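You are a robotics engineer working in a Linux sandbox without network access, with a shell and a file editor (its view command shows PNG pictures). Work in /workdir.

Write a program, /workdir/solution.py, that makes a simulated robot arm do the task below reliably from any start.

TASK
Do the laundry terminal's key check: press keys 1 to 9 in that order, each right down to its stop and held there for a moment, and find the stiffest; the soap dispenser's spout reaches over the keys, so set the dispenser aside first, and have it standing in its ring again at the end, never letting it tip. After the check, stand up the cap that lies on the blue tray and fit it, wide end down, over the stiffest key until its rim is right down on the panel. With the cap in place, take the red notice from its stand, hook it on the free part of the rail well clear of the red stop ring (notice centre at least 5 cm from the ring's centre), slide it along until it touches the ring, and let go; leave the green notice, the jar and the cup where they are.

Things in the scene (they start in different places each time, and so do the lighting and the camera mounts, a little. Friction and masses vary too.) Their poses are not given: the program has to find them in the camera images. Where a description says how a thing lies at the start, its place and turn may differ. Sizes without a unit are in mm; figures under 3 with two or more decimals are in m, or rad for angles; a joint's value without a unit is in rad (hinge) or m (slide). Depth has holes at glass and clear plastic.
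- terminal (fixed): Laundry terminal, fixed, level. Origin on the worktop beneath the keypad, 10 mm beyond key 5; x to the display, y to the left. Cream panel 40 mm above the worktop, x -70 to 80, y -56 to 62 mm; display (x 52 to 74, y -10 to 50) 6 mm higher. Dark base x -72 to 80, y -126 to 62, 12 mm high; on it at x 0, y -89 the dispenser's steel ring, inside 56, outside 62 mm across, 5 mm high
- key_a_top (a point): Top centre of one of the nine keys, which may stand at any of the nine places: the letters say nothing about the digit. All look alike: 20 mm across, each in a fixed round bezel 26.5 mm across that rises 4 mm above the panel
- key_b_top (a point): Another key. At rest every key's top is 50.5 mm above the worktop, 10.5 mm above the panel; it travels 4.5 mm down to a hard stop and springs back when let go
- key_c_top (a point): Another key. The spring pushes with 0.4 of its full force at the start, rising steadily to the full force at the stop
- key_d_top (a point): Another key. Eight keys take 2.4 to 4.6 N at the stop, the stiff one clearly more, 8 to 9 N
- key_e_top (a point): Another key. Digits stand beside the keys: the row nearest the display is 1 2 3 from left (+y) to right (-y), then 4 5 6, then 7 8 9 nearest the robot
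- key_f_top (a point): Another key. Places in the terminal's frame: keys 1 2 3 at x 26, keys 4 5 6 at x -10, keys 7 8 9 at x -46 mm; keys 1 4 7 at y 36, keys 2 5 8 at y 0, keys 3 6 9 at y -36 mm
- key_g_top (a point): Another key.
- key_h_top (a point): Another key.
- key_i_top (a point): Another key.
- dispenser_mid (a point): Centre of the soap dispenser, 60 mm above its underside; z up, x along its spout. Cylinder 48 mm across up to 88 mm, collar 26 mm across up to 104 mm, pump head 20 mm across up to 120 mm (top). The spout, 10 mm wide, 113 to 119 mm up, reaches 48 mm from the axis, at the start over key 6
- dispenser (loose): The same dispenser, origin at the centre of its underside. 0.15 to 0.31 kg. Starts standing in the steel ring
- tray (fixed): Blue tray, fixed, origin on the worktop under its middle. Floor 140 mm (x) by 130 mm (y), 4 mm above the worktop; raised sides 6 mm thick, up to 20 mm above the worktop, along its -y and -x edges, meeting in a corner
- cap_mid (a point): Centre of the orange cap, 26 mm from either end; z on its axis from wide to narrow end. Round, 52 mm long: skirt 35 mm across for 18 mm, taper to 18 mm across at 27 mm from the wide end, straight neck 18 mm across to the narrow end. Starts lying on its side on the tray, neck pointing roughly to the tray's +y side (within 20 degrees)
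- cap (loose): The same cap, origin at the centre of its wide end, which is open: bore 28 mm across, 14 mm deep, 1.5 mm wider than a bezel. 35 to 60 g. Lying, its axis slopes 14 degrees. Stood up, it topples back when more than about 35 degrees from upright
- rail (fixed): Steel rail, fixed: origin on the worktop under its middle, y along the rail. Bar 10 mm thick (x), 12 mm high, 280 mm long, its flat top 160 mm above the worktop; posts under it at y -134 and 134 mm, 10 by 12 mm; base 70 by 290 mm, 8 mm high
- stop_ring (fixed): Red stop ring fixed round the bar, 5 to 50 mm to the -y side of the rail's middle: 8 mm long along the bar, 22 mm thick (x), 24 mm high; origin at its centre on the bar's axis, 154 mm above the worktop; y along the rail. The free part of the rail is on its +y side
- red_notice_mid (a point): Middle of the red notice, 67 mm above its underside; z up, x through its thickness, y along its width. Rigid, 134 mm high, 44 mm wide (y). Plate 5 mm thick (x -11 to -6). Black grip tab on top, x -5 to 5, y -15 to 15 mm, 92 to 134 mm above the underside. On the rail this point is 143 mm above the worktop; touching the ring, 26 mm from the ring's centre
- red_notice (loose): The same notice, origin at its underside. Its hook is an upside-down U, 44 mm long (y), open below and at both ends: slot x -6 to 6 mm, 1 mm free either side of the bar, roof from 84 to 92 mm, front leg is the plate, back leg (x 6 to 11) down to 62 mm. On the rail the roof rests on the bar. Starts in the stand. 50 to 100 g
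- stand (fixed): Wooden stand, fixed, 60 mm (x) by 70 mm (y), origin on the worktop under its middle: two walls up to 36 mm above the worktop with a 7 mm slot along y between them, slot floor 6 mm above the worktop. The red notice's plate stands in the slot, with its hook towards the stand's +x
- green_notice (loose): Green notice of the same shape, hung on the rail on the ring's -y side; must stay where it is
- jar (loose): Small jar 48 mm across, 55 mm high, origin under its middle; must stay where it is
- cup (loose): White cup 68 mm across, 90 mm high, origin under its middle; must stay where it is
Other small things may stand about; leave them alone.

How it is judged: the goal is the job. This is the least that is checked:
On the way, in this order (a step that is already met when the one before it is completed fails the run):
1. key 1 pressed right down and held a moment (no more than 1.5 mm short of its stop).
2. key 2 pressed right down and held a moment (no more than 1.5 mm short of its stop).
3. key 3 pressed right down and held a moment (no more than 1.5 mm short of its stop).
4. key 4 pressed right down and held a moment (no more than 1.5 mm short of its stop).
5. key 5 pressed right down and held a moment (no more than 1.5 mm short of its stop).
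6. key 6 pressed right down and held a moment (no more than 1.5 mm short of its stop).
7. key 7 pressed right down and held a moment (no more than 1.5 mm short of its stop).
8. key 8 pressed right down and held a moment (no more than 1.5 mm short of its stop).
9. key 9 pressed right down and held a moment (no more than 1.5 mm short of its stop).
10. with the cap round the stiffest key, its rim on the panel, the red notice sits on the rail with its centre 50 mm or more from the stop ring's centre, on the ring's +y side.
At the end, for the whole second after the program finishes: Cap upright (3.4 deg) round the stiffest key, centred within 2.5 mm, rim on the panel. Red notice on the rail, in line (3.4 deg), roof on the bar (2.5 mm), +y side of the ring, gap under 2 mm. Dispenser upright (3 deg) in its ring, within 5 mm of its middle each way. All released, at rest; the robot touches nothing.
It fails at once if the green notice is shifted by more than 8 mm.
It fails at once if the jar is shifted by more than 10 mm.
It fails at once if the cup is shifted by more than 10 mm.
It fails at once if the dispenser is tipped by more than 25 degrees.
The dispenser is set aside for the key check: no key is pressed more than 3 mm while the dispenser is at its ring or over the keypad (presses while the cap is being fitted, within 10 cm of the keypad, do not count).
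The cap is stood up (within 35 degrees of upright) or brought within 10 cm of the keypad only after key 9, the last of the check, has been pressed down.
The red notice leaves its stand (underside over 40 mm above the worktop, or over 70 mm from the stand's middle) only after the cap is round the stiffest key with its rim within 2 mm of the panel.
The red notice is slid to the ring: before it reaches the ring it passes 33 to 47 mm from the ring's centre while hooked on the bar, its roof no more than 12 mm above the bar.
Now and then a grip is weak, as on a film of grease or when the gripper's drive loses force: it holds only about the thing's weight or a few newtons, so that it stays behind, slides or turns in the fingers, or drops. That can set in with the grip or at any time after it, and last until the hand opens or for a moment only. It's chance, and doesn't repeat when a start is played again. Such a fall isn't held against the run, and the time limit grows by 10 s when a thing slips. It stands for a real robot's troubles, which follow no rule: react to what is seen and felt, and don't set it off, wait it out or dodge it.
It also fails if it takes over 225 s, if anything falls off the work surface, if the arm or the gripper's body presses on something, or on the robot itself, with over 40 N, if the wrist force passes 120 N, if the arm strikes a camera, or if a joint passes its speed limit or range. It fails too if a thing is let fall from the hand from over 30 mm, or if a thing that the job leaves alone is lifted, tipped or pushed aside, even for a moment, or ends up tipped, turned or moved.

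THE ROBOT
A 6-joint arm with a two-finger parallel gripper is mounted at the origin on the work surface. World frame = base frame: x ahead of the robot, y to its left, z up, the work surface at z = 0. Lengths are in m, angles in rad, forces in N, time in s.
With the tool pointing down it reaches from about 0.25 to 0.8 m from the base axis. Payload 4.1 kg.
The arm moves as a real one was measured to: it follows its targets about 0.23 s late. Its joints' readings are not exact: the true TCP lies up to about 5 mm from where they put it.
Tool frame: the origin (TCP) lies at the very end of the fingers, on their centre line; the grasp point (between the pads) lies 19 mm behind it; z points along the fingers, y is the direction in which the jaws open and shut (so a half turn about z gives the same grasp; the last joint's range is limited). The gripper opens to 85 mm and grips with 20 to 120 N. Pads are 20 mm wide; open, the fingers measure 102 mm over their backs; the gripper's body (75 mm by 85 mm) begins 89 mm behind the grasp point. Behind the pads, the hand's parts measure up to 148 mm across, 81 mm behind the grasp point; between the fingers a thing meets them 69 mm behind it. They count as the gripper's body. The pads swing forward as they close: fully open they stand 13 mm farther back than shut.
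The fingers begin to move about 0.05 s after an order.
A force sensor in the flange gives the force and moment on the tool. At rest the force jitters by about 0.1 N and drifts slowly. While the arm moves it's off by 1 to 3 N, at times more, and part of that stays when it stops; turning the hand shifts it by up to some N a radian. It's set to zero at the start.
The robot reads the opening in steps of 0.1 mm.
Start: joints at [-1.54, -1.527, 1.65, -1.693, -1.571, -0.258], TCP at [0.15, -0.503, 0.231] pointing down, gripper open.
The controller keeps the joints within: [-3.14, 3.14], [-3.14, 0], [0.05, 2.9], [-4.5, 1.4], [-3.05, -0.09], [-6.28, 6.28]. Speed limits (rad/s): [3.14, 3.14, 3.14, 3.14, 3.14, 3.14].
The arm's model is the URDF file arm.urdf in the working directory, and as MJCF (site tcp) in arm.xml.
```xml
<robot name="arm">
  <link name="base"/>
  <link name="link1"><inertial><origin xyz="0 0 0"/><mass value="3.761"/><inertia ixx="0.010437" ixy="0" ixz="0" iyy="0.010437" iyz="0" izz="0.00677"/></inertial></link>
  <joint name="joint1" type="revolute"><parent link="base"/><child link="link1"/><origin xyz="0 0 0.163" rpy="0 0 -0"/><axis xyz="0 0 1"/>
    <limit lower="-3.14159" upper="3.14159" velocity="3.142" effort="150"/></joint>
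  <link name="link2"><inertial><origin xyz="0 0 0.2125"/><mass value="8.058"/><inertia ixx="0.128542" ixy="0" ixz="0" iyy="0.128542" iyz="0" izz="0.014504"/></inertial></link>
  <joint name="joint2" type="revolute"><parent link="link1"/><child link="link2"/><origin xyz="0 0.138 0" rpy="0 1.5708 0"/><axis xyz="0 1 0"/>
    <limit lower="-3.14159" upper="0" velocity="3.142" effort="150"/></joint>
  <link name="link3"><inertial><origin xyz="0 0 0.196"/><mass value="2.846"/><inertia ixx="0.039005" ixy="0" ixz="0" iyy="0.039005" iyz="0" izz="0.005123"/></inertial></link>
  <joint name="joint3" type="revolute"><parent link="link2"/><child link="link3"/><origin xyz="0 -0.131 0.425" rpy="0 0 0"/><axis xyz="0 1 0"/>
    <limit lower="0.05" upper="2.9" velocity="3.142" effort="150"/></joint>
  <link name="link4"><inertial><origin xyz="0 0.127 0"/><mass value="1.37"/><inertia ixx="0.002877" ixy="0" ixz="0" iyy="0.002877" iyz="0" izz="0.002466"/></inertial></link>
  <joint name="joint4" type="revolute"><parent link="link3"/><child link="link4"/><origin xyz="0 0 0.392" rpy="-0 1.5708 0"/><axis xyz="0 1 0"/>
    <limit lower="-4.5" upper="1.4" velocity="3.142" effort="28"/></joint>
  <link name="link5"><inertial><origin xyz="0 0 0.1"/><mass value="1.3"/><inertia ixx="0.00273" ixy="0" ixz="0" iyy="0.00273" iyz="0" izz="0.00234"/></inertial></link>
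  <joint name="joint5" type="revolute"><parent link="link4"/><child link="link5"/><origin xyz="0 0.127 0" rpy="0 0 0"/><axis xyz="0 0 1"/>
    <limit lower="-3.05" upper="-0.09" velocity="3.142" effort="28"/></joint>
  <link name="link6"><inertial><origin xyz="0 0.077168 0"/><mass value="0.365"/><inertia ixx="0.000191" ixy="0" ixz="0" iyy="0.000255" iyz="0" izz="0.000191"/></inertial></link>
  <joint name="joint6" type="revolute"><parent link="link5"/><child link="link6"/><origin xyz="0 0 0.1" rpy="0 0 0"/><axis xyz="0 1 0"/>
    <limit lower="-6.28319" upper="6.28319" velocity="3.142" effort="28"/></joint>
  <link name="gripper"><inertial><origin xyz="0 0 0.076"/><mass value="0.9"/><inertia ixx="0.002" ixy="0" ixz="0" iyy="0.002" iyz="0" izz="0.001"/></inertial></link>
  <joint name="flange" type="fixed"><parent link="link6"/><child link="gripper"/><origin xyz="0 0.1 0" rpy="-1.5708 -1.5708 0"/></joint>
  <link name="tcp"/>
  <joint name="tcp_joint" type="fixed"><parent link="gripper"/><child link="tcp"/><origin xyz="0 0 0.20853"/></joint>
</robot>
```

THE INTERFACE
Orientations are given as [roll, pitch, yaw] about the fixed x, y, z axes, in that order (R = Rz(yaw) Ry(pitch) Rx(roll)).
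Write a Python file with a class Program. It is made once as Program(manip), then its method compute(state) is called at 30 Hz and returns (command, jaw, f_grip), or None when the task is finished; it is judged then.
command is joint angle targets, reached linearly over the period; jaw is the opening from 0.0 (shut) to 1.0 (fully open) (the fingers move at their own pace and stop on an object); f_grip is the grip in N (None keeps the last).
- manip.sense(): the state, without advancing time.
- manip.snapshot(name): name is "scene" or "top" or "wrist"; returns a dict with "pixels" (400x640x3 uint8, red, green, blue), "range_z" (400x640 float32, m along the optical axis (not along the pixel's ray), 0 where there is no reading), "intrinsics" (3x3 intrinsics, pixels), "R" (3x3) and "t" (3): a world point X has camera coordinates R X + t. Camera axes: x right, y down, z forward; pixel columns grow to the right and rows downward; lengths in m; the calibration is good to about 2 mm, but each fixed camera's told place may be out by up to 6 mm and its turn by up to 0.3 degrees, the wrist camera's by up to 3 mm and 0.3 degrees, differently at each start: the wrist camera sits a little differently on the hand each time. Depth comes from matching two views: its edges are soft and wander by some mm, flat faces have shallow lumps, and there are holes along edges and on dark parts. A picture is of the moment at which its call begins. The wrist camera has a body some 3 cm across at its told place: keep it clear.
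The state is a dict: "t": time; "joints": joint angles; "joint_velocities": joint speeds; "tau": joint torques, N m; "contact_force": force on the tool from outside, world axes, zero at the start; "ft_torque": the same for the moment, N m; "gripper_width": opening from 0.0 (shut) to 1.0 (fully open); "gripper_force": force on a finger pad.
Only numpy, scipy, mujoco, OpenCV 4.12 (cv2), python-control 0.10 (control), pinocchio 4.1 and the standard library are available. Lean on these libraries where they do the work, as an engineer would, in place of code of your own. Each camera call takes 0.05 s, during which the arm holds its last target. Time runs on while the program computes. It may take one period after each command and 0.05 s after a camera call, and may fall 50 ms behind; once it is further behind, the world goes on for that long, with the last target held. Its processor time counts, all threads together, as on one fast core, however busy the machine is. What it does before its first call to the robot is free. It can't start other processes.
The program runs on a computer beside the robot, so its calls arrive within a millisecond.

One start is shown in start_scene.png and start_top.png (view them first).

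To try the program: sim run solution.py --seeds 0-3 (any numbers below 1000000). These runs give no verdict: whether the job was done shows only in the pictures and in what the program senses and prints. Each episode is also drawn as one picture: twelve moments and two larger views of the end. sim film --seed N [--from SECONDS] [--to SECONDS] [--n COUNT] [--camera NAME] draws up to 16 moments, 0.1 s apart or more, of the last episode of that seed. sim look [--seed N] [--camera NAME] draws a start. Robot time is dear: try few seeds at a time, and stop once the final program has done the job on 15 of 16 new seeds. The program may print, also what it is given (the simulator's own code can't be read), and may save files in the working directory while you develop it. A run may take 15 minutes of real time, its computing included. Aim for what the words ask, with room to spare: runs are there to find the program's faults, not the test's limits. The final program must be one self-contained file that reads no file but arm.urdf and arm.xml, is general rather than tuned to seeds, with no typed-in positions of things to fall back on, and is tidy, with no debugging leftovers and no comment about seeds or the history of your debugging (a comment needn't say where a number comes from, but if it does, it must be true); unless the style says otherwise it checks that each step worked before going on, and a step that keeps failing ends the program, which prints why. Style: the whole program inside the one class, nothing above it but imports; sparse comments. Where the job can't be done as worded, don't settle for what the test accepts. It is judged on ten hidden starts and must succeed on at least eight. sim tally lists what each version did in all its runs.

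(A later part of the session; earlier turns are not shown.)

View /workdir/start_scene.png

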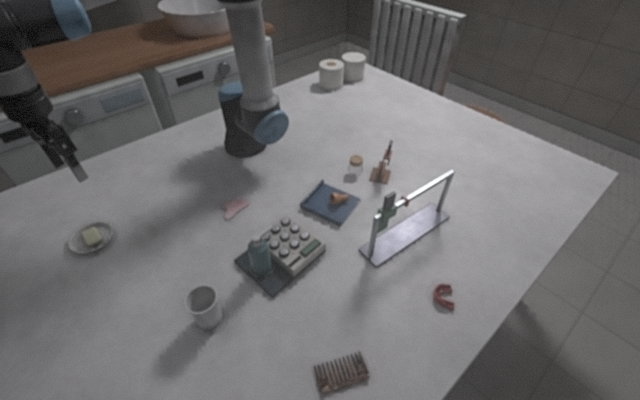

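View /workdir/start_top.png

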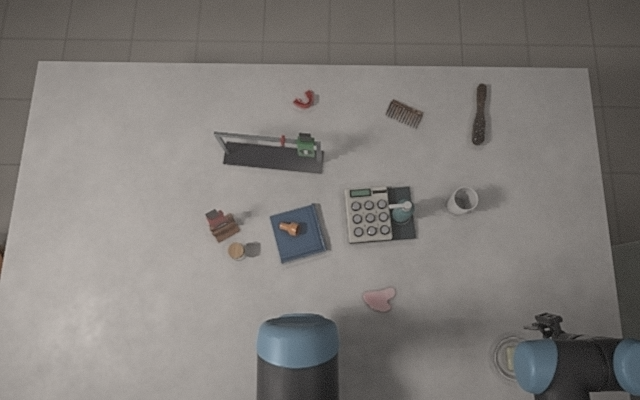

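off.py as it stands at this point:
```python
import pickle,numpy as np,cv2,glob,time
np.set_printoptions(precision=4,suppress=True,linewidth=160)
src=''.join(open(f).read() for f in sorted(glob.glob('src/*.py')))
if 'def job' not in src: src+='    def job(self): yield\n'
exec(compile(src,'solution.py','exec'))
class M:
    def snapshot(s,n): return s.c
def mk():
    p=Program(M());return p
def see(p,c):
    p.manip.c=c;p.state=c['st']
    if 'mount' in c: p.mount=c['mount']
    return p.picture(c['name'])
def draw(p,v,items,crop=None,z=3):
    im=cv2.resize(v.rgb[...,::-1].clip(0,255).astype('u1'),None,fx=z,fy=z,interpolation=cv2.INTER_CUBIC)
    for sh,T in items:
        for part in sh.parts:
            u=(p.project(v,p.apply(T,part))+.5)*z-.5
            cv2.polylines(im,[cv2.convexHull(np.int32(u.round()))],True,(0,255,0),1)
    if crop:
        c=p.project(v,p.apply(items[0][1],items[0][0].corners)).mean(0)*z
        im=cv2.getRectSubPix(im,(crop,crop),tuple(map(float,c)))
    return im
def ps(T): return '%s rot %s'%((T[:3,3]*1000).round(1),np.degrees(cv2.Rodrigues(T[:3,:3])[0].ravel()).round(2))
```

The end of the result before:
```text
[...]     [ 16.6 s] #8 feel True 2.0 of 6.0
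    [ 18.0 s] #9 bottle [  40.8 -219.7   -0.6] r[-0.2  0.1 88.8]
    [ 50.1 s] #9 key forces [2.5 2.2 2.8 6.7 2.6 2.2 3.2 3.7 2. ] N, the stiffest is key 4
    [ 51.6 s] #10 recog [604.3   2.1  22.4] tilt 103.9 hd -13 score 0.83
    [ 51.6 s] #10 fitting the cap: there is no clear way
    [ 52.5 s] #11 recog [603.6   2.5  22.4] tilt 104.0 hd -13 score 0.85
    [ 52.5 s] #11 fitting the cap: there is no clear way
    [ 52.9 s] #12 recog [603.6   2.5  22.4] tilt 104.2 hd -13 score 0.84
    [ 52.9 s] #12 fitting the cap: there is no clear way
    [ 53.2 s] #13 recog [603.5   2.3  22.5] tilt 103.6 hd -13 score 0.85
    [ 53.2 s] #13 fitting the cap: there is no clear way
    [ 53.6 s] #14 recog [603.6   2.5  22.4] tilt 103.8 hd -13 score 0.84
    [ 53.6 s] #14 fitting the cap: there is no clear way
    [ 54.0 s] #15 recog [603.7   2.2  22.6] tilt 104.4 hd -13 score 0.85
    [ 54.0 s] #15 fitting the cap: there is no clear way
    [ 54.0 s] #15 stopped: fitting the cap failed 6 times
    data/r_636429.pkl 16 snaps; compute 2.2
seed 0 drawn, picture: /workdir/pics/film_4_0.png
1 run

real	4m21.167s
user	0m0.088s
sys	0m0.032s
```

```bash
cd /workdir; cat > lg.py <<'E'
import sys,pickle,numpy as np
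np.set_printoptions(precision=1,suppress=True,linewidth=200)
log,S,V=pickle.load(open('data/r_%s.pkl'%sys.argv[1],'rb'))
for l in [l for l in log if float(sys.argv[2])<=l['t']<=float(sys.argv[3])][::int(sys.argv[4])]:
    print('%.2f'%l['t'],l['T'][:3,3]*1000,(l['Tc']-l['T'])[:3,3]*1000,l['contact_force'],'%.1f %.0f'%(l['gripper_width']*85,l['gripper_force']),'/'.join(l['w'][2:-1][-3:]))
E
python lg.py 636429 20.3 27.5 2;python lg.py 636429 9.3 11.5 2; python lg.py 636429 15.6 17 1
cat > t5.py <<'E'
from off import *
log,S,V=pickle.load(open('data/r_636429.pkl','rb'));p=mk();vars(p).update(V);p.state=log[-1];print(ps(p.mount),ps(p.terminal))
cap=p.upright([.6036,.0025,.0224],np.radians(-13))@p.pose(turn=(0,np.radians(104),0))
pl=p.stand_plan(cap) or p.turn_plan(cap);print(pl,p.q,ps(p.target));print(p.line(p.q,p.raised(pl.grasp,.1)))
print([see(p,c).floor for c in S])
E
python t5.py
```

View /workdir/pics/film_4_0.png

```text
20.32 [ 515.4 -160.2   57. ] [-0.  -0.  -0.2] [ -6.8 -14.1   0.4] 0.0 0 check_keys/feel/feel
20.39 [ 515.4 -160.2   57. ] [ 0.   0.  -0.4] [ -6.9 -14.3   0.6] 0.0 0 check_keys/feel/feel
20.46 [ 515.4 -160.2   56.8] [-0.  -0.  -0.6] [ -6.9 -14.1   0.4] 0.0 0 check_keys/feel/feel
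20.52 [ 515.4 -160.2   56.6] [-0.  -0.  -0.6] [ -6.8 -14.3   0.5] 0.0 0 check_keys/feel/feel
20.59 [ 515.4 -160.2   56.4] [ 0.   0.  -0.6] [ -6.3 -14.3   0.3] 0.0 0 check_keys/feel/feel
20.66 [ 515.4 -160.2   56.1] [-0.   0.  -0.6] [ -6.7 -14.3   0.1] 0.0 0 check_keys/feel/feel
20.73 [ 515.4 -160.2   55.9] [-0.   0.  -0.6] [ -6.9 -14.1   0. ] 0.0 0 check_keys/feel/feel
20.79 [ 515.4 -160.2   55.6] [ 0.  -0.  -0.6] [ -6.8 -14.4   0.3] 0.0 0 check_keys/feel/feel
20.86 [ 515.4 -160.2   55.3] [-0.  -0.  -0.6] [ -6.7 -14.4   0.6] 0.0 0 check_keys/feel/feel
20.93 [ 515.4 -160.2   55.1] [-0.   0.  -0.7] [ -7.1 -14.3   0.1] 0.0 0 check_keys/feel/feel
20.99 [ 515.4 -160.2   54.8] [-0.   0.  -0.7] [ -6.9 -14.3   0.4] 0.0 0 check_keys/feel/feel
21.06 [ 515.4 -160.2   54.5] [ 0.  -0.  -0.6] [ -6.9 -14.5   0.4] 0.0 0 check_keys/feel/feel
21.12 [ 515.4 -160.2   54.3] [ 0.   0.  -0.6] [ -6.9 -14.2   0.5] 0.0 0 check_keys/feel/feel
21.19 [ 515.4 -160.2   54. ] [-0.   0.  -0.7] [ -6.7 -14.3   0.6] 0.0 0 check_keys/feel/feel
21.26 [ 515.4 -160.2   53.7] [-0.   0.  -0.7] [ -6.6 -14.4   0.5] 0.0 0 check_keys/feel/feel
21.32 [ 515.4 -160.2   53.5] [-0.  -0.  -0.7] [ -6.8 -14.3   0.3] 0.0 0 check_keys/feel/feel
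21.39 [ 515.4 -160.2   53.2] [-0.  -0.  -0.6] [ -7.1 -14.1   0.6] 0.0 0 check_keys/feel/feel
21.46 [ 515.4 -160.2   52.9] [-0.  -0.  -0.7] [ -7.  -13.9   0.3] 0.0 0 check_keys/feel/feel
21.52 [ 515.4 -160.2   52.7] [ 0.   0.  -0.6] [ -7.  -13.8   0.4] 0.0 0 check_keys/feel/feel
21.59 [ 515.4 -160.2   52.4] [-0.  -0.  -0.7] [ -6.9 -14.2   0.2] 0.0 0 check_keys/feel/feel
21.66 [ 515.4 -160.2   52.1] [-0.   0.  -0.7] [ -7.  -13.9   0.1] 0.0 0 check_keys/feel/feel
21.73 [ 515.4 -160.2   51.9] [-0.   0.  -0.7] [ -6.8 -14.1   0.5] 0.0 0 check_keys/feel/feel
21.79 [ 515.4 -160.2   51.6] [-0.   0.  -0.6] [ -6.8 -13.7   0.3] 0.0 0 check_keys/feel/feel
21.86 [ 515.4 -160.2   51.3] [-0.   0.  -0.7] [ -6.6 -14.3   0.4] 0.0 0 check_keys/feel/feel
21.93 [ 515.4 -160.2   51. ] [-0.  -0.  -0.6] [ -6.8 -13.9   0.6] 0.0 0 check_keys/feel/feel
21.99 [ 515.4 -160.2   50.8] [ 0.   0.  -0.6] [ -6.8 -14.2   0.5] 0.0 0 check_keys/feel/feel
22.06 [ 515.4 -160.2   50.5] [-0.   0.  -0.7] [ -6.9 -14.1   0.5] 0.0 0 check_keys/feel/feel
22.12 [ 515.4 -160.2   50.2] [-0.  -0.  -0.6] [ -7.  -14.3   0.5] 0.0 0 check_keys/feel/feel
22.19 [ 515.4 -160.2   50. ] [ 0.   0.  -0.6] [ -6.8 -14.    0.2] 0.0 0 check_keys/feel/feel
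22.26 [ 515.4 -160.2   49.7] [-0.   0.  -0.7] [ -7.  -14.1   0.4] 0.0 0 check_keys/feel/feel
22.32 [ 515.4 -160.2   49.5] [-0.   0.  -0.7] [ -7.2 -13.8   1.7] 0.0 1 check_keys/feel/feel
22.39 [ 515.4 -160.2   49.2] [-0.   0.  -0.7] [ -7.6 -13.8   1.7] 0.0 1 check_keys/feel/feel
22.46 [ 515.4 -160.2   49. ] [-0.   0.  -0.7] [ -7.5 -13.4   1.8] 0.0 1 check_keys/feel/feel
22.52 [ 515.4 -160.2   48.7] [-0.  -0.  -0.7] [ -7.6 -13.6   2. ] 0.0 1 check_keys/feel/feel
22.59 [ 515.4 -160.2   48.5] [-0.  -0.  -0.7] [ -7.7 -13.7   2.5] 0.0 1 check_keys/feel/feel
22.66 [ 515.4 -160.2   48.2] [-0.   0.  -0.7] [ -7.8 -13.8   2.3] 0.0 1 check_keys/feel/feel
22.73 [ 515.4 -160.2   48. ] [-0.   0.  -0.7] [ -7.9 -14.    2.3] 0.0 1 check_keys/feel/feel
22.79 [ 515.4 -160.2   47.7] [-0.  -0.  -0.7] [ -7.7 -13.7   2.3] 0.0 1 check_keys/feel/feel
22.86 [ 515.4 -160.2   47.4] [-0.  -0.  -0.8] [ -7.4 -13.4   2.5] 0.0 1 check_keys/feel/feel
22.93 [ 515.4 -160.2   47.2] [-0.   0.  -0.7] [ -7.8 -13.3   3.1] 0.0 1 check_keys/feel/feel
22.99 [ 515.4 -160.2   46.9] [-0.   0.  -0.8] [ -8.1 -13.4   2.8] 0.0 1 check_keys/feel/feel
23.06 [ 515.4 -160.2   46.7] [-0.   0.  -0.8] [ -8.3 -13.9   3.3] 0.0 1 check_keys/feel/feel
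23.12 [ 515.4 -160.2   46.4] [-0.   0.  -0.7] [ -8.2 -13.7   3.6] 0.0 1 check_keys/feel/feel
23.19 [ 515.4 -160.2   46.1] [-0.   0.  -0.8] [ -8.4 -13.7   3.3] -0.0 1 check_keys/feel/feel
23.26 [ 515.4 -160.2   45.8] [-0.   0.  -0.8] [ -8.3 -13.6   3.5] -0.0 2 check_keys/feel/feel
23.32 [ 515.4 -160.2   45.6] [-0.   0.  -0.8] [ -8.4 -13.5   3.5] -0.0 2 check_keys/feel/feel
23.39 [ 515.4 -160.2   45.3] [-0.   0.  -0.8] [ -8.4 -13.4   3.5] -0.0 2 check_keys/feel/feel
23.46 [ 515.4 -160.2   45.1] [-0.   0.  -0.8] [ -8.4 -13.5   4. ] -0.0 2 check_keys/feel/feel
23.52 [ 515.5 -160.3   44.9] [-0.1  0.1 -0.9] [ -9.9 -12.4   8. ] -0.0 4 check_keys/feel/feel
23.59 [ 515.5 -160.2   44.8] [-0.1  0.  -1. ] [-11.1 -11.7  12. ] -0.0 6 check_keys/feel/feel
23.66 [ 515.6 -160.3   44.7] [-0.1  0.   0. ] [-13.2 -10.9  15.4] -0.0 8 feel/feel/wait
23.73 [ 515.5 -160.3   44.8] [-0.1  0.1 -0.1] [-11.5 -12.1  10.1] 0.0 5 feel/feel/wait
23.79 [ 515.5 -160.2   44.9] [-0.   0.  -0.2] [ -9.5 -13.    5.5] 0.0 3 feel/feel/wait
23.86 [ 515.5 -160.2   45. ] [-0.1  0.  -0.2] [ -8.9 -13.4   4.9] 0.0 2 feel/feel/wait
23.93 [ 515.5 -160.2   45. ] [-0.1  0.  -0.2] [ -8.6 -13.5   4.6] 0.0 2 check_keys/wait
23.99 [ 515.5 -160.2   45. ] [-0.1  0.  -0.2] [ -8.6 -13.5   4.6] 0.0 2 check_keys/wait
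24.06 [ 515.5 -160.2   45. ] [-0.1  0.  -0.2] [ -8.6 -13.5   4.5] 0.0 2 check_keys/wait
24.12 [ 515.5 -160.2   45. ] [-0.1  0.  -0.2] [ -8.5 -13.6   4.5] 0.0 2 check_keys/wait
24.19 [ 515.5 -160.2   45. ] [-0.1  0.  -0.2] [ -8.6 -13.5   4.5] 0.0 2 check_keys/wait
24.26 [ 515.5 -160.2   45. ] [-0.1  0.  -0.2] [ -8.5 -13.5   4.3] 0.0 2 check_keys/wait
24.32 [ 515.5 -160.2   45. ] [-0.1  0.  -0.2] [ -8.5 -13.5   4.7] 0.0 2 check_keys/wait
24.39 [ 515.5 -160.2   45. ] [-0.1  0.   0.2] [ -8.5 -13.4   4.5] 0.0 2 check_keys/move/follow
24.46 [ 515.5 -160.2   45. ] [-0.1  0.1  1.1] [ -8.3 -13.8   3.5] 0.0 2 check_keys/move/follow
24.52 [ 515.4 -160.2   45.3] [-0.   0.   0.8] [ -8.4 -14.    3.6] 0.0 2 tare/settle/wait
24.59 [ 515.4 -160.2   45.9] [-0.   0.   0.3] [ -8.2 -13.4   3.8] 0.0 2 tare/settle/wait
24.66 [ 515.4 -160.2   46.1] [-0.  0.  0.] [ -8.3 -13.2   3. ] 0.0 1 check_keys/tare/force
24.73 [ 515.4 -160.2   46.2] [-0.   0.  -0.1] [ -8.5 -13.6   3. ] 0.0 1 check_keys/tare/force
24.79 [ 515.5 -160.2   46.3] [-0.1  0.   0.2] [ -8.2 -13.9   2.9] 0.0 1 check_keys/move/follow
24.86 [ 515.5 -160.2   46.3] [-0.   0.   4.7] [ -7.7 -13.6   2.8] 0.0 1 check_keys/move/follow
24.93 [ 515.4 -160.2   47. ] [ 0.  -0.   8.6] [ -7.1 -14.1   1.4] 0.0 1 check_keys/move/follow
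24.99 [ 515.4 -160.2   50.2] [-0.  -0.3  5.7] [ -7.5 -15.2  -0.5] 0.0 0 check_keys/move/follow
25.06 [ 515.5 -160.3   53.7] [-1.4 -5.6  2.1] [ -6.5 -14.3   0.2] 0.0 0 check_keys/move/follow
25.12 [ 515.4 -161.1   55.1] [ -3.9 -16.7   0.3] [ -6.9 -13.3  -0.3] 0.0 0 check_keys/move/follow
25.19 [ 514.3 -165.6   55.5] [ -5.5 -24.   -0.5] [ -6.6 -13.5  -0. ] 0.0 0 check_keys/move/follow
25.26 [ 512.3 -174.7   55.4] [ -4.7 -20.3  -0.5] [ -6.2 -15.4   0.5] 0.0 0 check_keys/move/follow
25.32 [ 510.  -184.8   55.2] [ -2.5 -10.5  -0.3] [ -8.  -15.4   0.3] 0.0 0 tare/settle/wait
25.39 [ 508.5 -191.2   55. ] [-1.  -4.1 -0.1] [ -7.3 -15.3  -0. ] 0.0 0 tare/settle/wait
25.46 [ 507.9 -193.7   54.9] [-0.4 -1.6 -0. ] [ -7.3 -14.1  -0.2] 0.0 0 check_keys/tare/settle
25.52 [ 507.6 -194.6   54.8] [-0.1 -0.7  0. ] [ -6.6 -14.4  -0.1] 0.0 0 check_keys/tare/settle
25.59 [ 507.5 -195.    54.9] [-0.1 -0.3 -0. ] [ -6.6 -14.2   0.3] 0.0 0 check_keys/tare/settle
25.66 [ 507.5 -195.2   54.9] [-0.  -0.1  0. ] [ -6.9 -13.9   0. ] 0.0 0 check_keys/tare/force
25.73 [ 507.5 -195.3   54.9] [-0.  -0.1  0. ] [ -7.  -14.1   0.5] 0.0 0 check_keys/tare/force
25.79 [ 507.5 -195.3   54.9] [-0.  -0.1 -0. ] [ -6.8 -14.1   0.2] 0.0 0 check_keys/move/follow
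25.86 [ 507.4 -195.3   54.9] [ 0.  -0.  -1.1] [ -6.9 -13.9   0.4] 0.0 0 check_keys/move/follow
25.93 [ 507.5 -195.4   54.8] [-0.   0.  -3.6] [ -6.8 -14.2   0.7] 0.0 0 check_keys/move/follow
25.99 [ 507.5 -195.3   53.8] [-0.1  0.  -5.6] [ -7.3 -14.3   1. ] 0.0 0 check_keys/move/follow
26.06 [ 507.5 -195.3   51.8] [-0.1  0.  -5.5] [ -7.4 -14.6   1.1] 0.0 0 check_keys/move/follow
26.12 [ 507.5 -195.3   49.3] [-0.   0.  -3.4] [ -6.3 -14.7   1.7] 0.0 1 check_keys/move/follow
26.19 [ 507.5 -195.3   47.4] [-0.   0.  -1.8] [ -7.7 -14.4   1.7] 0.0 1 check_keys/feel/feel
26.26 [ 507.5 -195.3   46.5] [-0.   0.  -1.2] [ -7.6 -14.1   2.7] 0.0 1 check_keys/feel/feel
26.32 [ 507.5 -195.3   46. ] [-0.  0. -1.] [ -8.1 -14.    2.9] 0.0 1 check_keys/feel/feel
26.39 [ 507.5 -195.3   45.7] [-0.   0.  -0.9] [ -7.9 -14.    3.3] 0.0 1 check_keys/feel/feel
26.46 [ 507.5 -195.3   45.4] [-0.   0.  -0.8] [ -8.3 -13.8   3.4] 0.0 2 check_keys/feel/feel
26.52 [ 507.5 -195.3   45.1] [-0.1  0.  -0.8] [ -8.3 -13.5   3.4] 0.0 2 check_keys/feel/feel
26.59 [ 507.5 -195.3   44.9] [-0.1  0.  -0.9] [ -9.8 -13.1   7.5] -0.0 4 check_keys/feel/feel
26.66 [ 507.6 -195.3   44.8] [-0.1  0.  -1.1] [-11.2 -11.6  11.5] -0.0 6 check_keys/feel/feel
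26.73 [ 507.6 -195.4   44.7] [-0.2  0.1  0. ] [-12.6 -11.   15. ] -0.0 7 feel/feel/wait
26.79 [ 507.6 -195.3   44.8] [-0.1  0.  -0.1] [-11.5 -12.1   9.1] 0.0 5 feel/feel/wait
26.86 [ 507.5 -195.3   44.9] [-0.1  0.  -0.2] [ -9.4 -13.3   5. ] 0.0 2 feel/feel/wait
26.93 [ 507.5 -195.3   45. ] [-0.1  0.  -0.2] [ -8.9 -13.5   4.4] 0.0 2 feel/feel/wait
26.99 [ 507.5 -195.3   45. ] [-0.1  0.  -0.2] [ -8.7 -13.6   4.1] 0.0 2 check_keys/wait
27.06 [ 507.5 -195.3   45. ] [-0.1  0.  -0.2] [ -8.4 -13.7   3.9] 0.0 2 check_keys/wait
27.12 [ 507.5 -195.3   45. ] [-0.1  0.  -0.2] [ -8.5 -13.9   4. ] 0.0 2 check_keys/wait
27.19 [ 507.5 -195.3   45. ] [-0.1  0.  -0.2] [ -8.6 -13.9   4.1] 0.0 2 check_keys/wait
27.26 [ 507.5 -195.3   44.9] [-0.1  0.  -0.2] [ -8.4 -13.7   3.9] 0.0 2 check_keys/wait
27.32 [ 507.5 -195.3   45. ] [-0.1  0.  -0.2] [ -8.2 -13.6   4.3] 0.0 2 check_keys/wait
27.39 [ 507.5 -195.3   45. ] [-0.1  0.  -0.2] [ -8.5 -13.7   3.8] 0.0 2 check_keys/wait
27.46 [ 507.5 -195.3   45. ] [-0.1  0.1  0.2] [ -8.5 -13.9   3.8] 0.0 2 check_keys/move/follow
9.32 [ 462.7 -275.   121.2] [ -0.1   0.1 -22.7] [ -7.1 -14.2  -0. ] 85.0 0 pick/move/follow
9.38 [ 462.7 -275.   111.9] [ -0.1   0.1 -22.6] [ -7.4 -14.5   0.9] 85.0 0 pick/move/follow
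9.45 [ 462.7 -275.   102.5] [ -0.1   0.1 -21.4] [ -7.1 -14.    1.1] 85.0 0 pick/move/follow
9.52 [ 462.7 -274.9   93.2] [ -0.1   0.1 -19.2] [ -7.9 -13.8  -0.4] 85.0 0 pick/move/follow
9.58 [ 462.6 -274.9   84.8] [ -0.    0.1 -16.2] [ -6.8 -14.1   0.1] 85.0 0 pick/move/follow
9.65 [ 462.6 -274.9   77.4] [ -0.    0.  -12.7] [ -6.4 -15.2   0.3] 85.0 0 pick/move/follow
9.72 [ 462.5 -274.8   71.4] [ 0.  -0.  -8.9] [ -8.  -14.4  -0.8] 85.0 0 pick/move/follow
9.78 [ 462.5 -274.8   67. ] [ 0.1 -0.  -5.5] [ -7.3 -14.1  -0.2] 85.0 0 pick/move/follow
9.85 [ 462.5 -274.8   64.1] [ 0.  -0.  -2.7] [ -7.1 -14.1   0.6] 85.0 0 pick/move/follow
9.92 [ 462.5 -274.8   62.5] [ 0.1 -0.1 -1.1] [ -7.4 -13.9  -0. ] 85.0 0 pick/settle/wait
9.98 [ 462.5 -274.8   61.9] [ 0.  -0.  -0.4] [ -7.6 -14.1   0.3] 85.0 0 pick/settle/wait
10.05 [ 462.6 -274.8   61.6] [ 0.  -0.  -0.2] [ -7.5 -14.2   0.3] 85.0 0 move_dispenser/pick/settle
10.12 [ 462.6 -274.8   61.5] [ 0.  -0.  -0.1] [ -7.1 -14.3   0.5] 85.0 0 move_dispenser/pick
10.18 [ 462.6 -274.8   61.5] [-0. -0. -0.] [ -7.2 -14.3   0.3] 83.7 0 move_dispenser/pick
10.25 [ 462.6 -274.9   61.4] [ 0.  0. -0.] [ -7.5 -14.3   0.5] 74.1 0 move_dispenser/pick
10.32 [ 462.6 -274.8   61.4] [-0. -0. -0.] [ -7.4 -14.4   0.3] 64.2 0 move_dispenser/pick
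10.38 [ 462.6 -274.9   61.4] [0. 0. 0.] [ -7.5 -14.2   0.5] 56.3 0 move_dispenser/pick
10.45 [ 462.6 -274.9   61.4] [-0.  0. -0.] [ -7.3 -14.2   0.5] 56.0 0 move_dispenser/pick
10.52 [ 462.6 -274.8   61.4] [-0. -0.  0.] [ -7.3 -14.1   0.5] 56.0 0 move_dispenser/pick
10.58 [ 462.6 -274.9   61.4] [0. 0. 0.] [ -7.3 -14.3   0.4] 54.6 0 move_dispenser/pick
10.65 [ 462.6 -275.    61.6] [-0.   0.1 -0.2] [-13.9  -9.7  27.9] 45.7 43 move_dispenser/pick
10.72 [ 462.9 -275.2   62.1] [-0.3  0.3 -0.6] [ -8.4 -13.3   9.7] 44.8 62 move_dispenser/pick
10.78 [ 462.9 -275.2   62.1] [-0.3  0.3 -0.5] [ -8.4 -13.5   9.5] 44.8 62 lift/move/follow
10.85 [ 462.9 -275.2   62.1] [-0.3  0.3  2.6] [ -8.3 -13.4   9. ] 44.8 62 lift/move/follow
10.92 [ 462.7 -275.    62.3] [-0.2  0.2  8.5] [ -6.8 -14.4  -2.2] 44.8 61 lift/move/follow
10.98 [ 462.4 -274.6   64.2] [ 0.2 -0.2 11.5] [ -6.9 -14.4  -2.9] 44.8 61 lift/move/follow
11.05 [ 462.4 -274.7   68.8] [ 0.2 -0.1  8.1] [ -6.1 -13.9  -1.9] 44.8 61 lift/move/follow
11.12 [ 462.6 -274.8   73.3] [ 0.  -0.   3.6] [ -8.  -15.   -1.6] 44.8 61 inspect_grip/settle/wait
11.18 [ 462.7 -274.9   75.5] [-0.1  0.   1.4] [ -7.7 -13.9  -2.2] 44.8 61 inspect_grip/settle/wait
11.25 [ 462.6 -274.8   76.2] [ 0.  -0.   0.7] [ -7.4 -14.1  -2.1] 44.8 61 inspect_grip/inspect_grip/settle
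11.32 [ 462.5 -274.8   76.5] [ 0.1 -0.1  0.4] [ -7.8 -14.4  -2.3] 44.8 61 inspect_grip/inspect_grip/settle
11.38 [ 462.5 -274.8   76.6] [ 0.  -0.1  0.3] [ -7.7 -14.3  -2.3] 44.8 61 move_dispenser/travel/follow
15.61 [ 473.  -412.1   52.4] [ 0.1 -0.1 -0.2] [ -6.8 -14.7  -1.6] 44.8 61 feel/tare/settle
15.64 [ 473.  -412.1   52.3] [ 0.1 -0.1 -0.1] [ -6.6 -14.7  -1.6] 44.8 61 feel/tare/settle
15.68 [ 473.  -412.1   52.2] [ 0.1 -0.1  0. ] [ -6.4 -14.6  -1.4] 44.8 61 feel/tare/settle
15.71 [ 473.  -412.1   52.2] [ 0.1 -0.1  0.1] [ -6.6 -14.3  -1.3] 44.8 61 feel/tare/settle
15.74 [ 473.  -412.2   52.1] [ 0.1 -0.1  0.1] [ -6.5 -14.5  -1.4] 44.8 61 feel/tare/force
15.78 [ 473.  -412.1   52.1] [ 0.1 -0.1  0.1] [ -6.8 -14.4  -1.7] 44.8 61 feel/tare/force
15.81 [ 473.  -412.1   52.1] [ 0.1 -0.1  0.2] [ -6.7 -14.7  -1.5] 44.8 61 feel/tare/force
15.84 [ 473.  -412.2   52.1] [ 0.1 -0.1  0.1] [ -6.7 -14.3  -1.7] 44.8 61 feel/tare/force
15.88 [ 473.  -412.2   52.1] [ 0.1 -0.1 -0. ] [ -6.7 -14.5  -1.3] 44.8 61 set_down/feel/feel
15.91 [ 473.  -412.2   52.1] [ 0.1 -0.1 -0.2] [ -6.8 -14.2  -1.6] 44.8 61 set_down/feel/feel
15.94 [ 473.  -412.1   52. ] [ 0.1 -0.1 -0.4] [ -6.7 -14.2  -1.5] 44.8 61 set_down/feel/feel
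15.97 [ 473.  -412.2   52. ] [ 0.1 -0.1 -0.6] [ -6.9 -14.1  -1.4] 44.8 61 set_down/feel/feel
16.01 [ 473.  -412.2   51.9] [ 0.1 -0.1 -0.7] [ -6.9 -14.3  -1.2] 44.8 61 set_down/feel/feel
16.04 [ 473.  -412.2   51.7] [ 0.1 -0.1 -0.7] [ -6.6 -14.7  -1.3] 44.8 61 set_down/feel/feel
16.07 [ 473.  -412.2   51.6] [ 0.1 -0.1 -0.8] [ -6.7 -14.5  -1.2] 44.8 61 set_down/feel/feel
16.11 [ 473.  -412.2   51.4] [ 0.1 -0.1 -0.8] [ -6.8 -14.5  -1.5] 44.8 61 set_down/feel/feel
16.14 [ 473.  -412.2   51.2] [ 0.1 -0.1 -0.8] [ -6.6 -14.3  -1.5] 44.8 61 set_down/feel/feel
16.18 [ 473.  -412.2   51. ] [ 0.1 -0.1 -0.8] [ -6.9 -14.4  -1.4] 44.8 61 set_down/feel/feel
16.21 [ 473.  -412.2   50.8] [ 0.1 -0.1 -0.8] [ -6.9 -14.6  -1.7] 44.8 61 set_down/feel/feel
16.24 [ 473.  -412.2   50.6] [ 0.1 -0.1 -0.8] [ -6.8 -14.6  -1.4] 44.8 61 set_down/feel/feel
16.27 [ 473.  -412.2   50.4] [ 0.1 -0.1 -0.8] [ -6.8 -14.5  -1.3] 44.8 61 set_down/feel/feel
16.31 [ 473.  -412.2   50.2] [ 0.1 -0.1  0. ] [ -7.8 -13.5   3.5] 44.8 62 feel/feel/wait
16.34 [ 473.1 -412.2   50.2] [ 0. -0.  0.] [ -7.7 -13.5   3.6] 44.8 62 feel/feel/wait
16.38 [ 473.1 -412.3   50.2] [-0.  0.  0.] [ -8.2 -13.4   4.7] 44.8 62 feel/feel/wait
16.41 [ 473.1 -412.3   50.2] [-0.   0.1 -0. ] [ -7.5 -14.    1.7] 44.8 62 feel/feel/wait
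16.44 [ 473.1 -412.3   50.2] [-0.  0. -0.] [ -7.2 -14.4   0.6] 44.8 62 feel/feel/wait
16.48 [ 473.1 -412.3   50.2] [-0.  0. -0.] [ -7.  -14.    0.6] 44.8 62 feel/feel/wait
16.51 [ 473.1 -412.3   50.2] [-0.  0. -0.] [ -7.  -14.2   0.5] 44.8 62 feel/feel/wait
16.54 [ 473.1 -412.3   50.3] [-0.  0. -0.] [ -7.  -14.4   0.5] 44.8 62 feel/feel/wait
16.57 [ 473.1 -412.3   50.2] [-0.  0. -0.] [ -6.9 -14.2   0.5] 44.8 62 move_dispenser/let_go
16.61 [ 473.1 -412.3   50.2] [-0.  0. -0.] [ -6.8 -14.2   0.3] 44.8 62 move_dispenser/let_go
16.64 [ 473.1 -412.3   50.2] [-0. -0. -0.] [ -7.  -14.1  -1. ] 46.2 31 move_dispenser/let_go
16.68 [ 473.1 -412.2   50.1] [ 0.  -0.1  0.1] [ -7.  -14.3   0.4] 50.7 0 move_dispenser/let_go
16.71 [ 473.1 -412.3   50.2] [-0. -0.  0.] [ -6.9 -14.1   0.5] 55.6 0 move_dispenser/let_go
16.74 [ 473.1 -412.3   50.2] [-0.  0. -0.] [ -7.  -14.4   0.4] 60.6 0 move_dispenser/let_go
16.77 [ 473.1 -412.2   50.2] [-0. -0.  0.] [ -7.  -14.3   0.5] 65.6 0 move_dispenser/let_go
16.81 [ 473.1 -412.3   50.2] [0. 0. 0.] [ -7.3 -14.1   0.3] 70.6 0 move_dispenser/let_go
16.84 [ 473.1 -412.3   50.2] [0. 0. 0.] [ -6.9 -14.2   0.3] 75.5 0 move_dispenser/let_go
16.88 [ 473.1 -412.2   50.2] [ 0. -0.  0.] [ -7.  -14.1   0.4] 80.5 0 move_dispenser/let_go
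16.91 [ 473.1 -412.3   50.2] [-0.  0.  0.] [ -6.8 -14.4   0.4] 84.4 0 move_dispenser/let_go
16.94 [ 473.1 -412.3   50.2] [-0.  0. -0.] [ -7.2 -14.4   0.2] 85.0 0 move_dispenser/let_go
16.98 [ 473.1 -412.3   50.2] [ 0. -0.  0.] [ -7.1 -14.4   0.2] 85.0 0 move_dispenser/let_go
[ 1.1 -2.5  2.2] rot [-0.39  0.11  0.01] [ 482.1 -189.4   -1.1] rot [  0.15   0.05 -12.77]
namespace(merit=np.float64(0.005915327033814609), space=np.float64(0.008340349050061768), grasp=array([[ 0.7009, -0.225 , -0.6769,  0.6374],
       [-0.1618, -0.9744,  0.1563, -0.0053],
       [-0.6947,  0.    , -0.7193,  0.0147],
       [ 0.    ,  0.    ,  0.    ,  1.    ]]), goal=array([[ 0.9744,  0.225 ,  0.    ,  0.5915],
       [-0.225 ,  0.9744,  0.    , -0.0484],
       [ 0.    ,  0.    ,  1.    ,  0.004 ],
       [ 0.    ,  0.    ,  0.    ,  1.    ]])) [-0.2611 -1.229   1.5938 -1.9357 -1.5708 -1.6091] [622.6 -27.7 115. ] rot [140.64 112.34   0.  ]
[[-0.2611 -1.229   1.5938 -1.9357 -1.5708 -1.6091]
 [-0.2374 -1.1934  1.5334 -1.8661 -1.6119 -1.478 ]
 [-0.2173 -1.154   1.4675 -1.7893 -1.646  -1.3486]
 [-0.201  -1.1109  1.3967 -1.7066 -1.673  -1.2211]
 [-0.1884 -1.0646  1.3213 -1.6192 -1.6927 -1.0958]
 [-0.1793 -1.0154  1.2417 -1.5283 -1.7054 -0.9728]
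 [-0.1735 -0.9637  1.1582 -1.4351 -1.7113 -0.8525]
 [-0.171  -0.9096  1.0712 -1.3406 -1.7108 -0.7351]
 [-0.1713 -0.8537  0.981  -1.2455 -1.7043 -0.6207]
 [-0.1744 -0.796   0.8878 -1.1507 -1.6923 -0.5093]
 [-0.1799 -0.7369  0.7917 -1.0565 -1.6754 -0.4011]
 [-0.1876 -0.6765  0.6928 -0.9634 -1.6539 -0.2959]
 [-0.1973 -0.6148  0.5906 -0.8714 -1.6285 -0.1936]
 [-0.2088 -0.5515  0.4843 -0.7802 -1.5995 -0.0938]
 [-0.2219 -0.4857  0.3716 -0.6887 -1.5673  0.0036]]
[np.float64(-0.0025362230704921718), np.float64(0.006588689734087394), np.float64(-0.0008312482103214668), np.float64(-0.00047324772209647034), np.float64(-0.0004617425377447247), np.float64(-0.0006199318943767684), np.float64(-0.0009037601138986883), np.float64(-0.0005724189481348228), np.float64(-0.000616789956942354), np.float64(-0.000888305124523514), np.float64(-0.00257207506306707), np.float64(-0.002557882683555057), np.float64(-0.0025874454856322227), np.float64(-0.0025760280096943644), np.float64(-0.002565869004432397), np.float64(-0.002558528396412274)]
```

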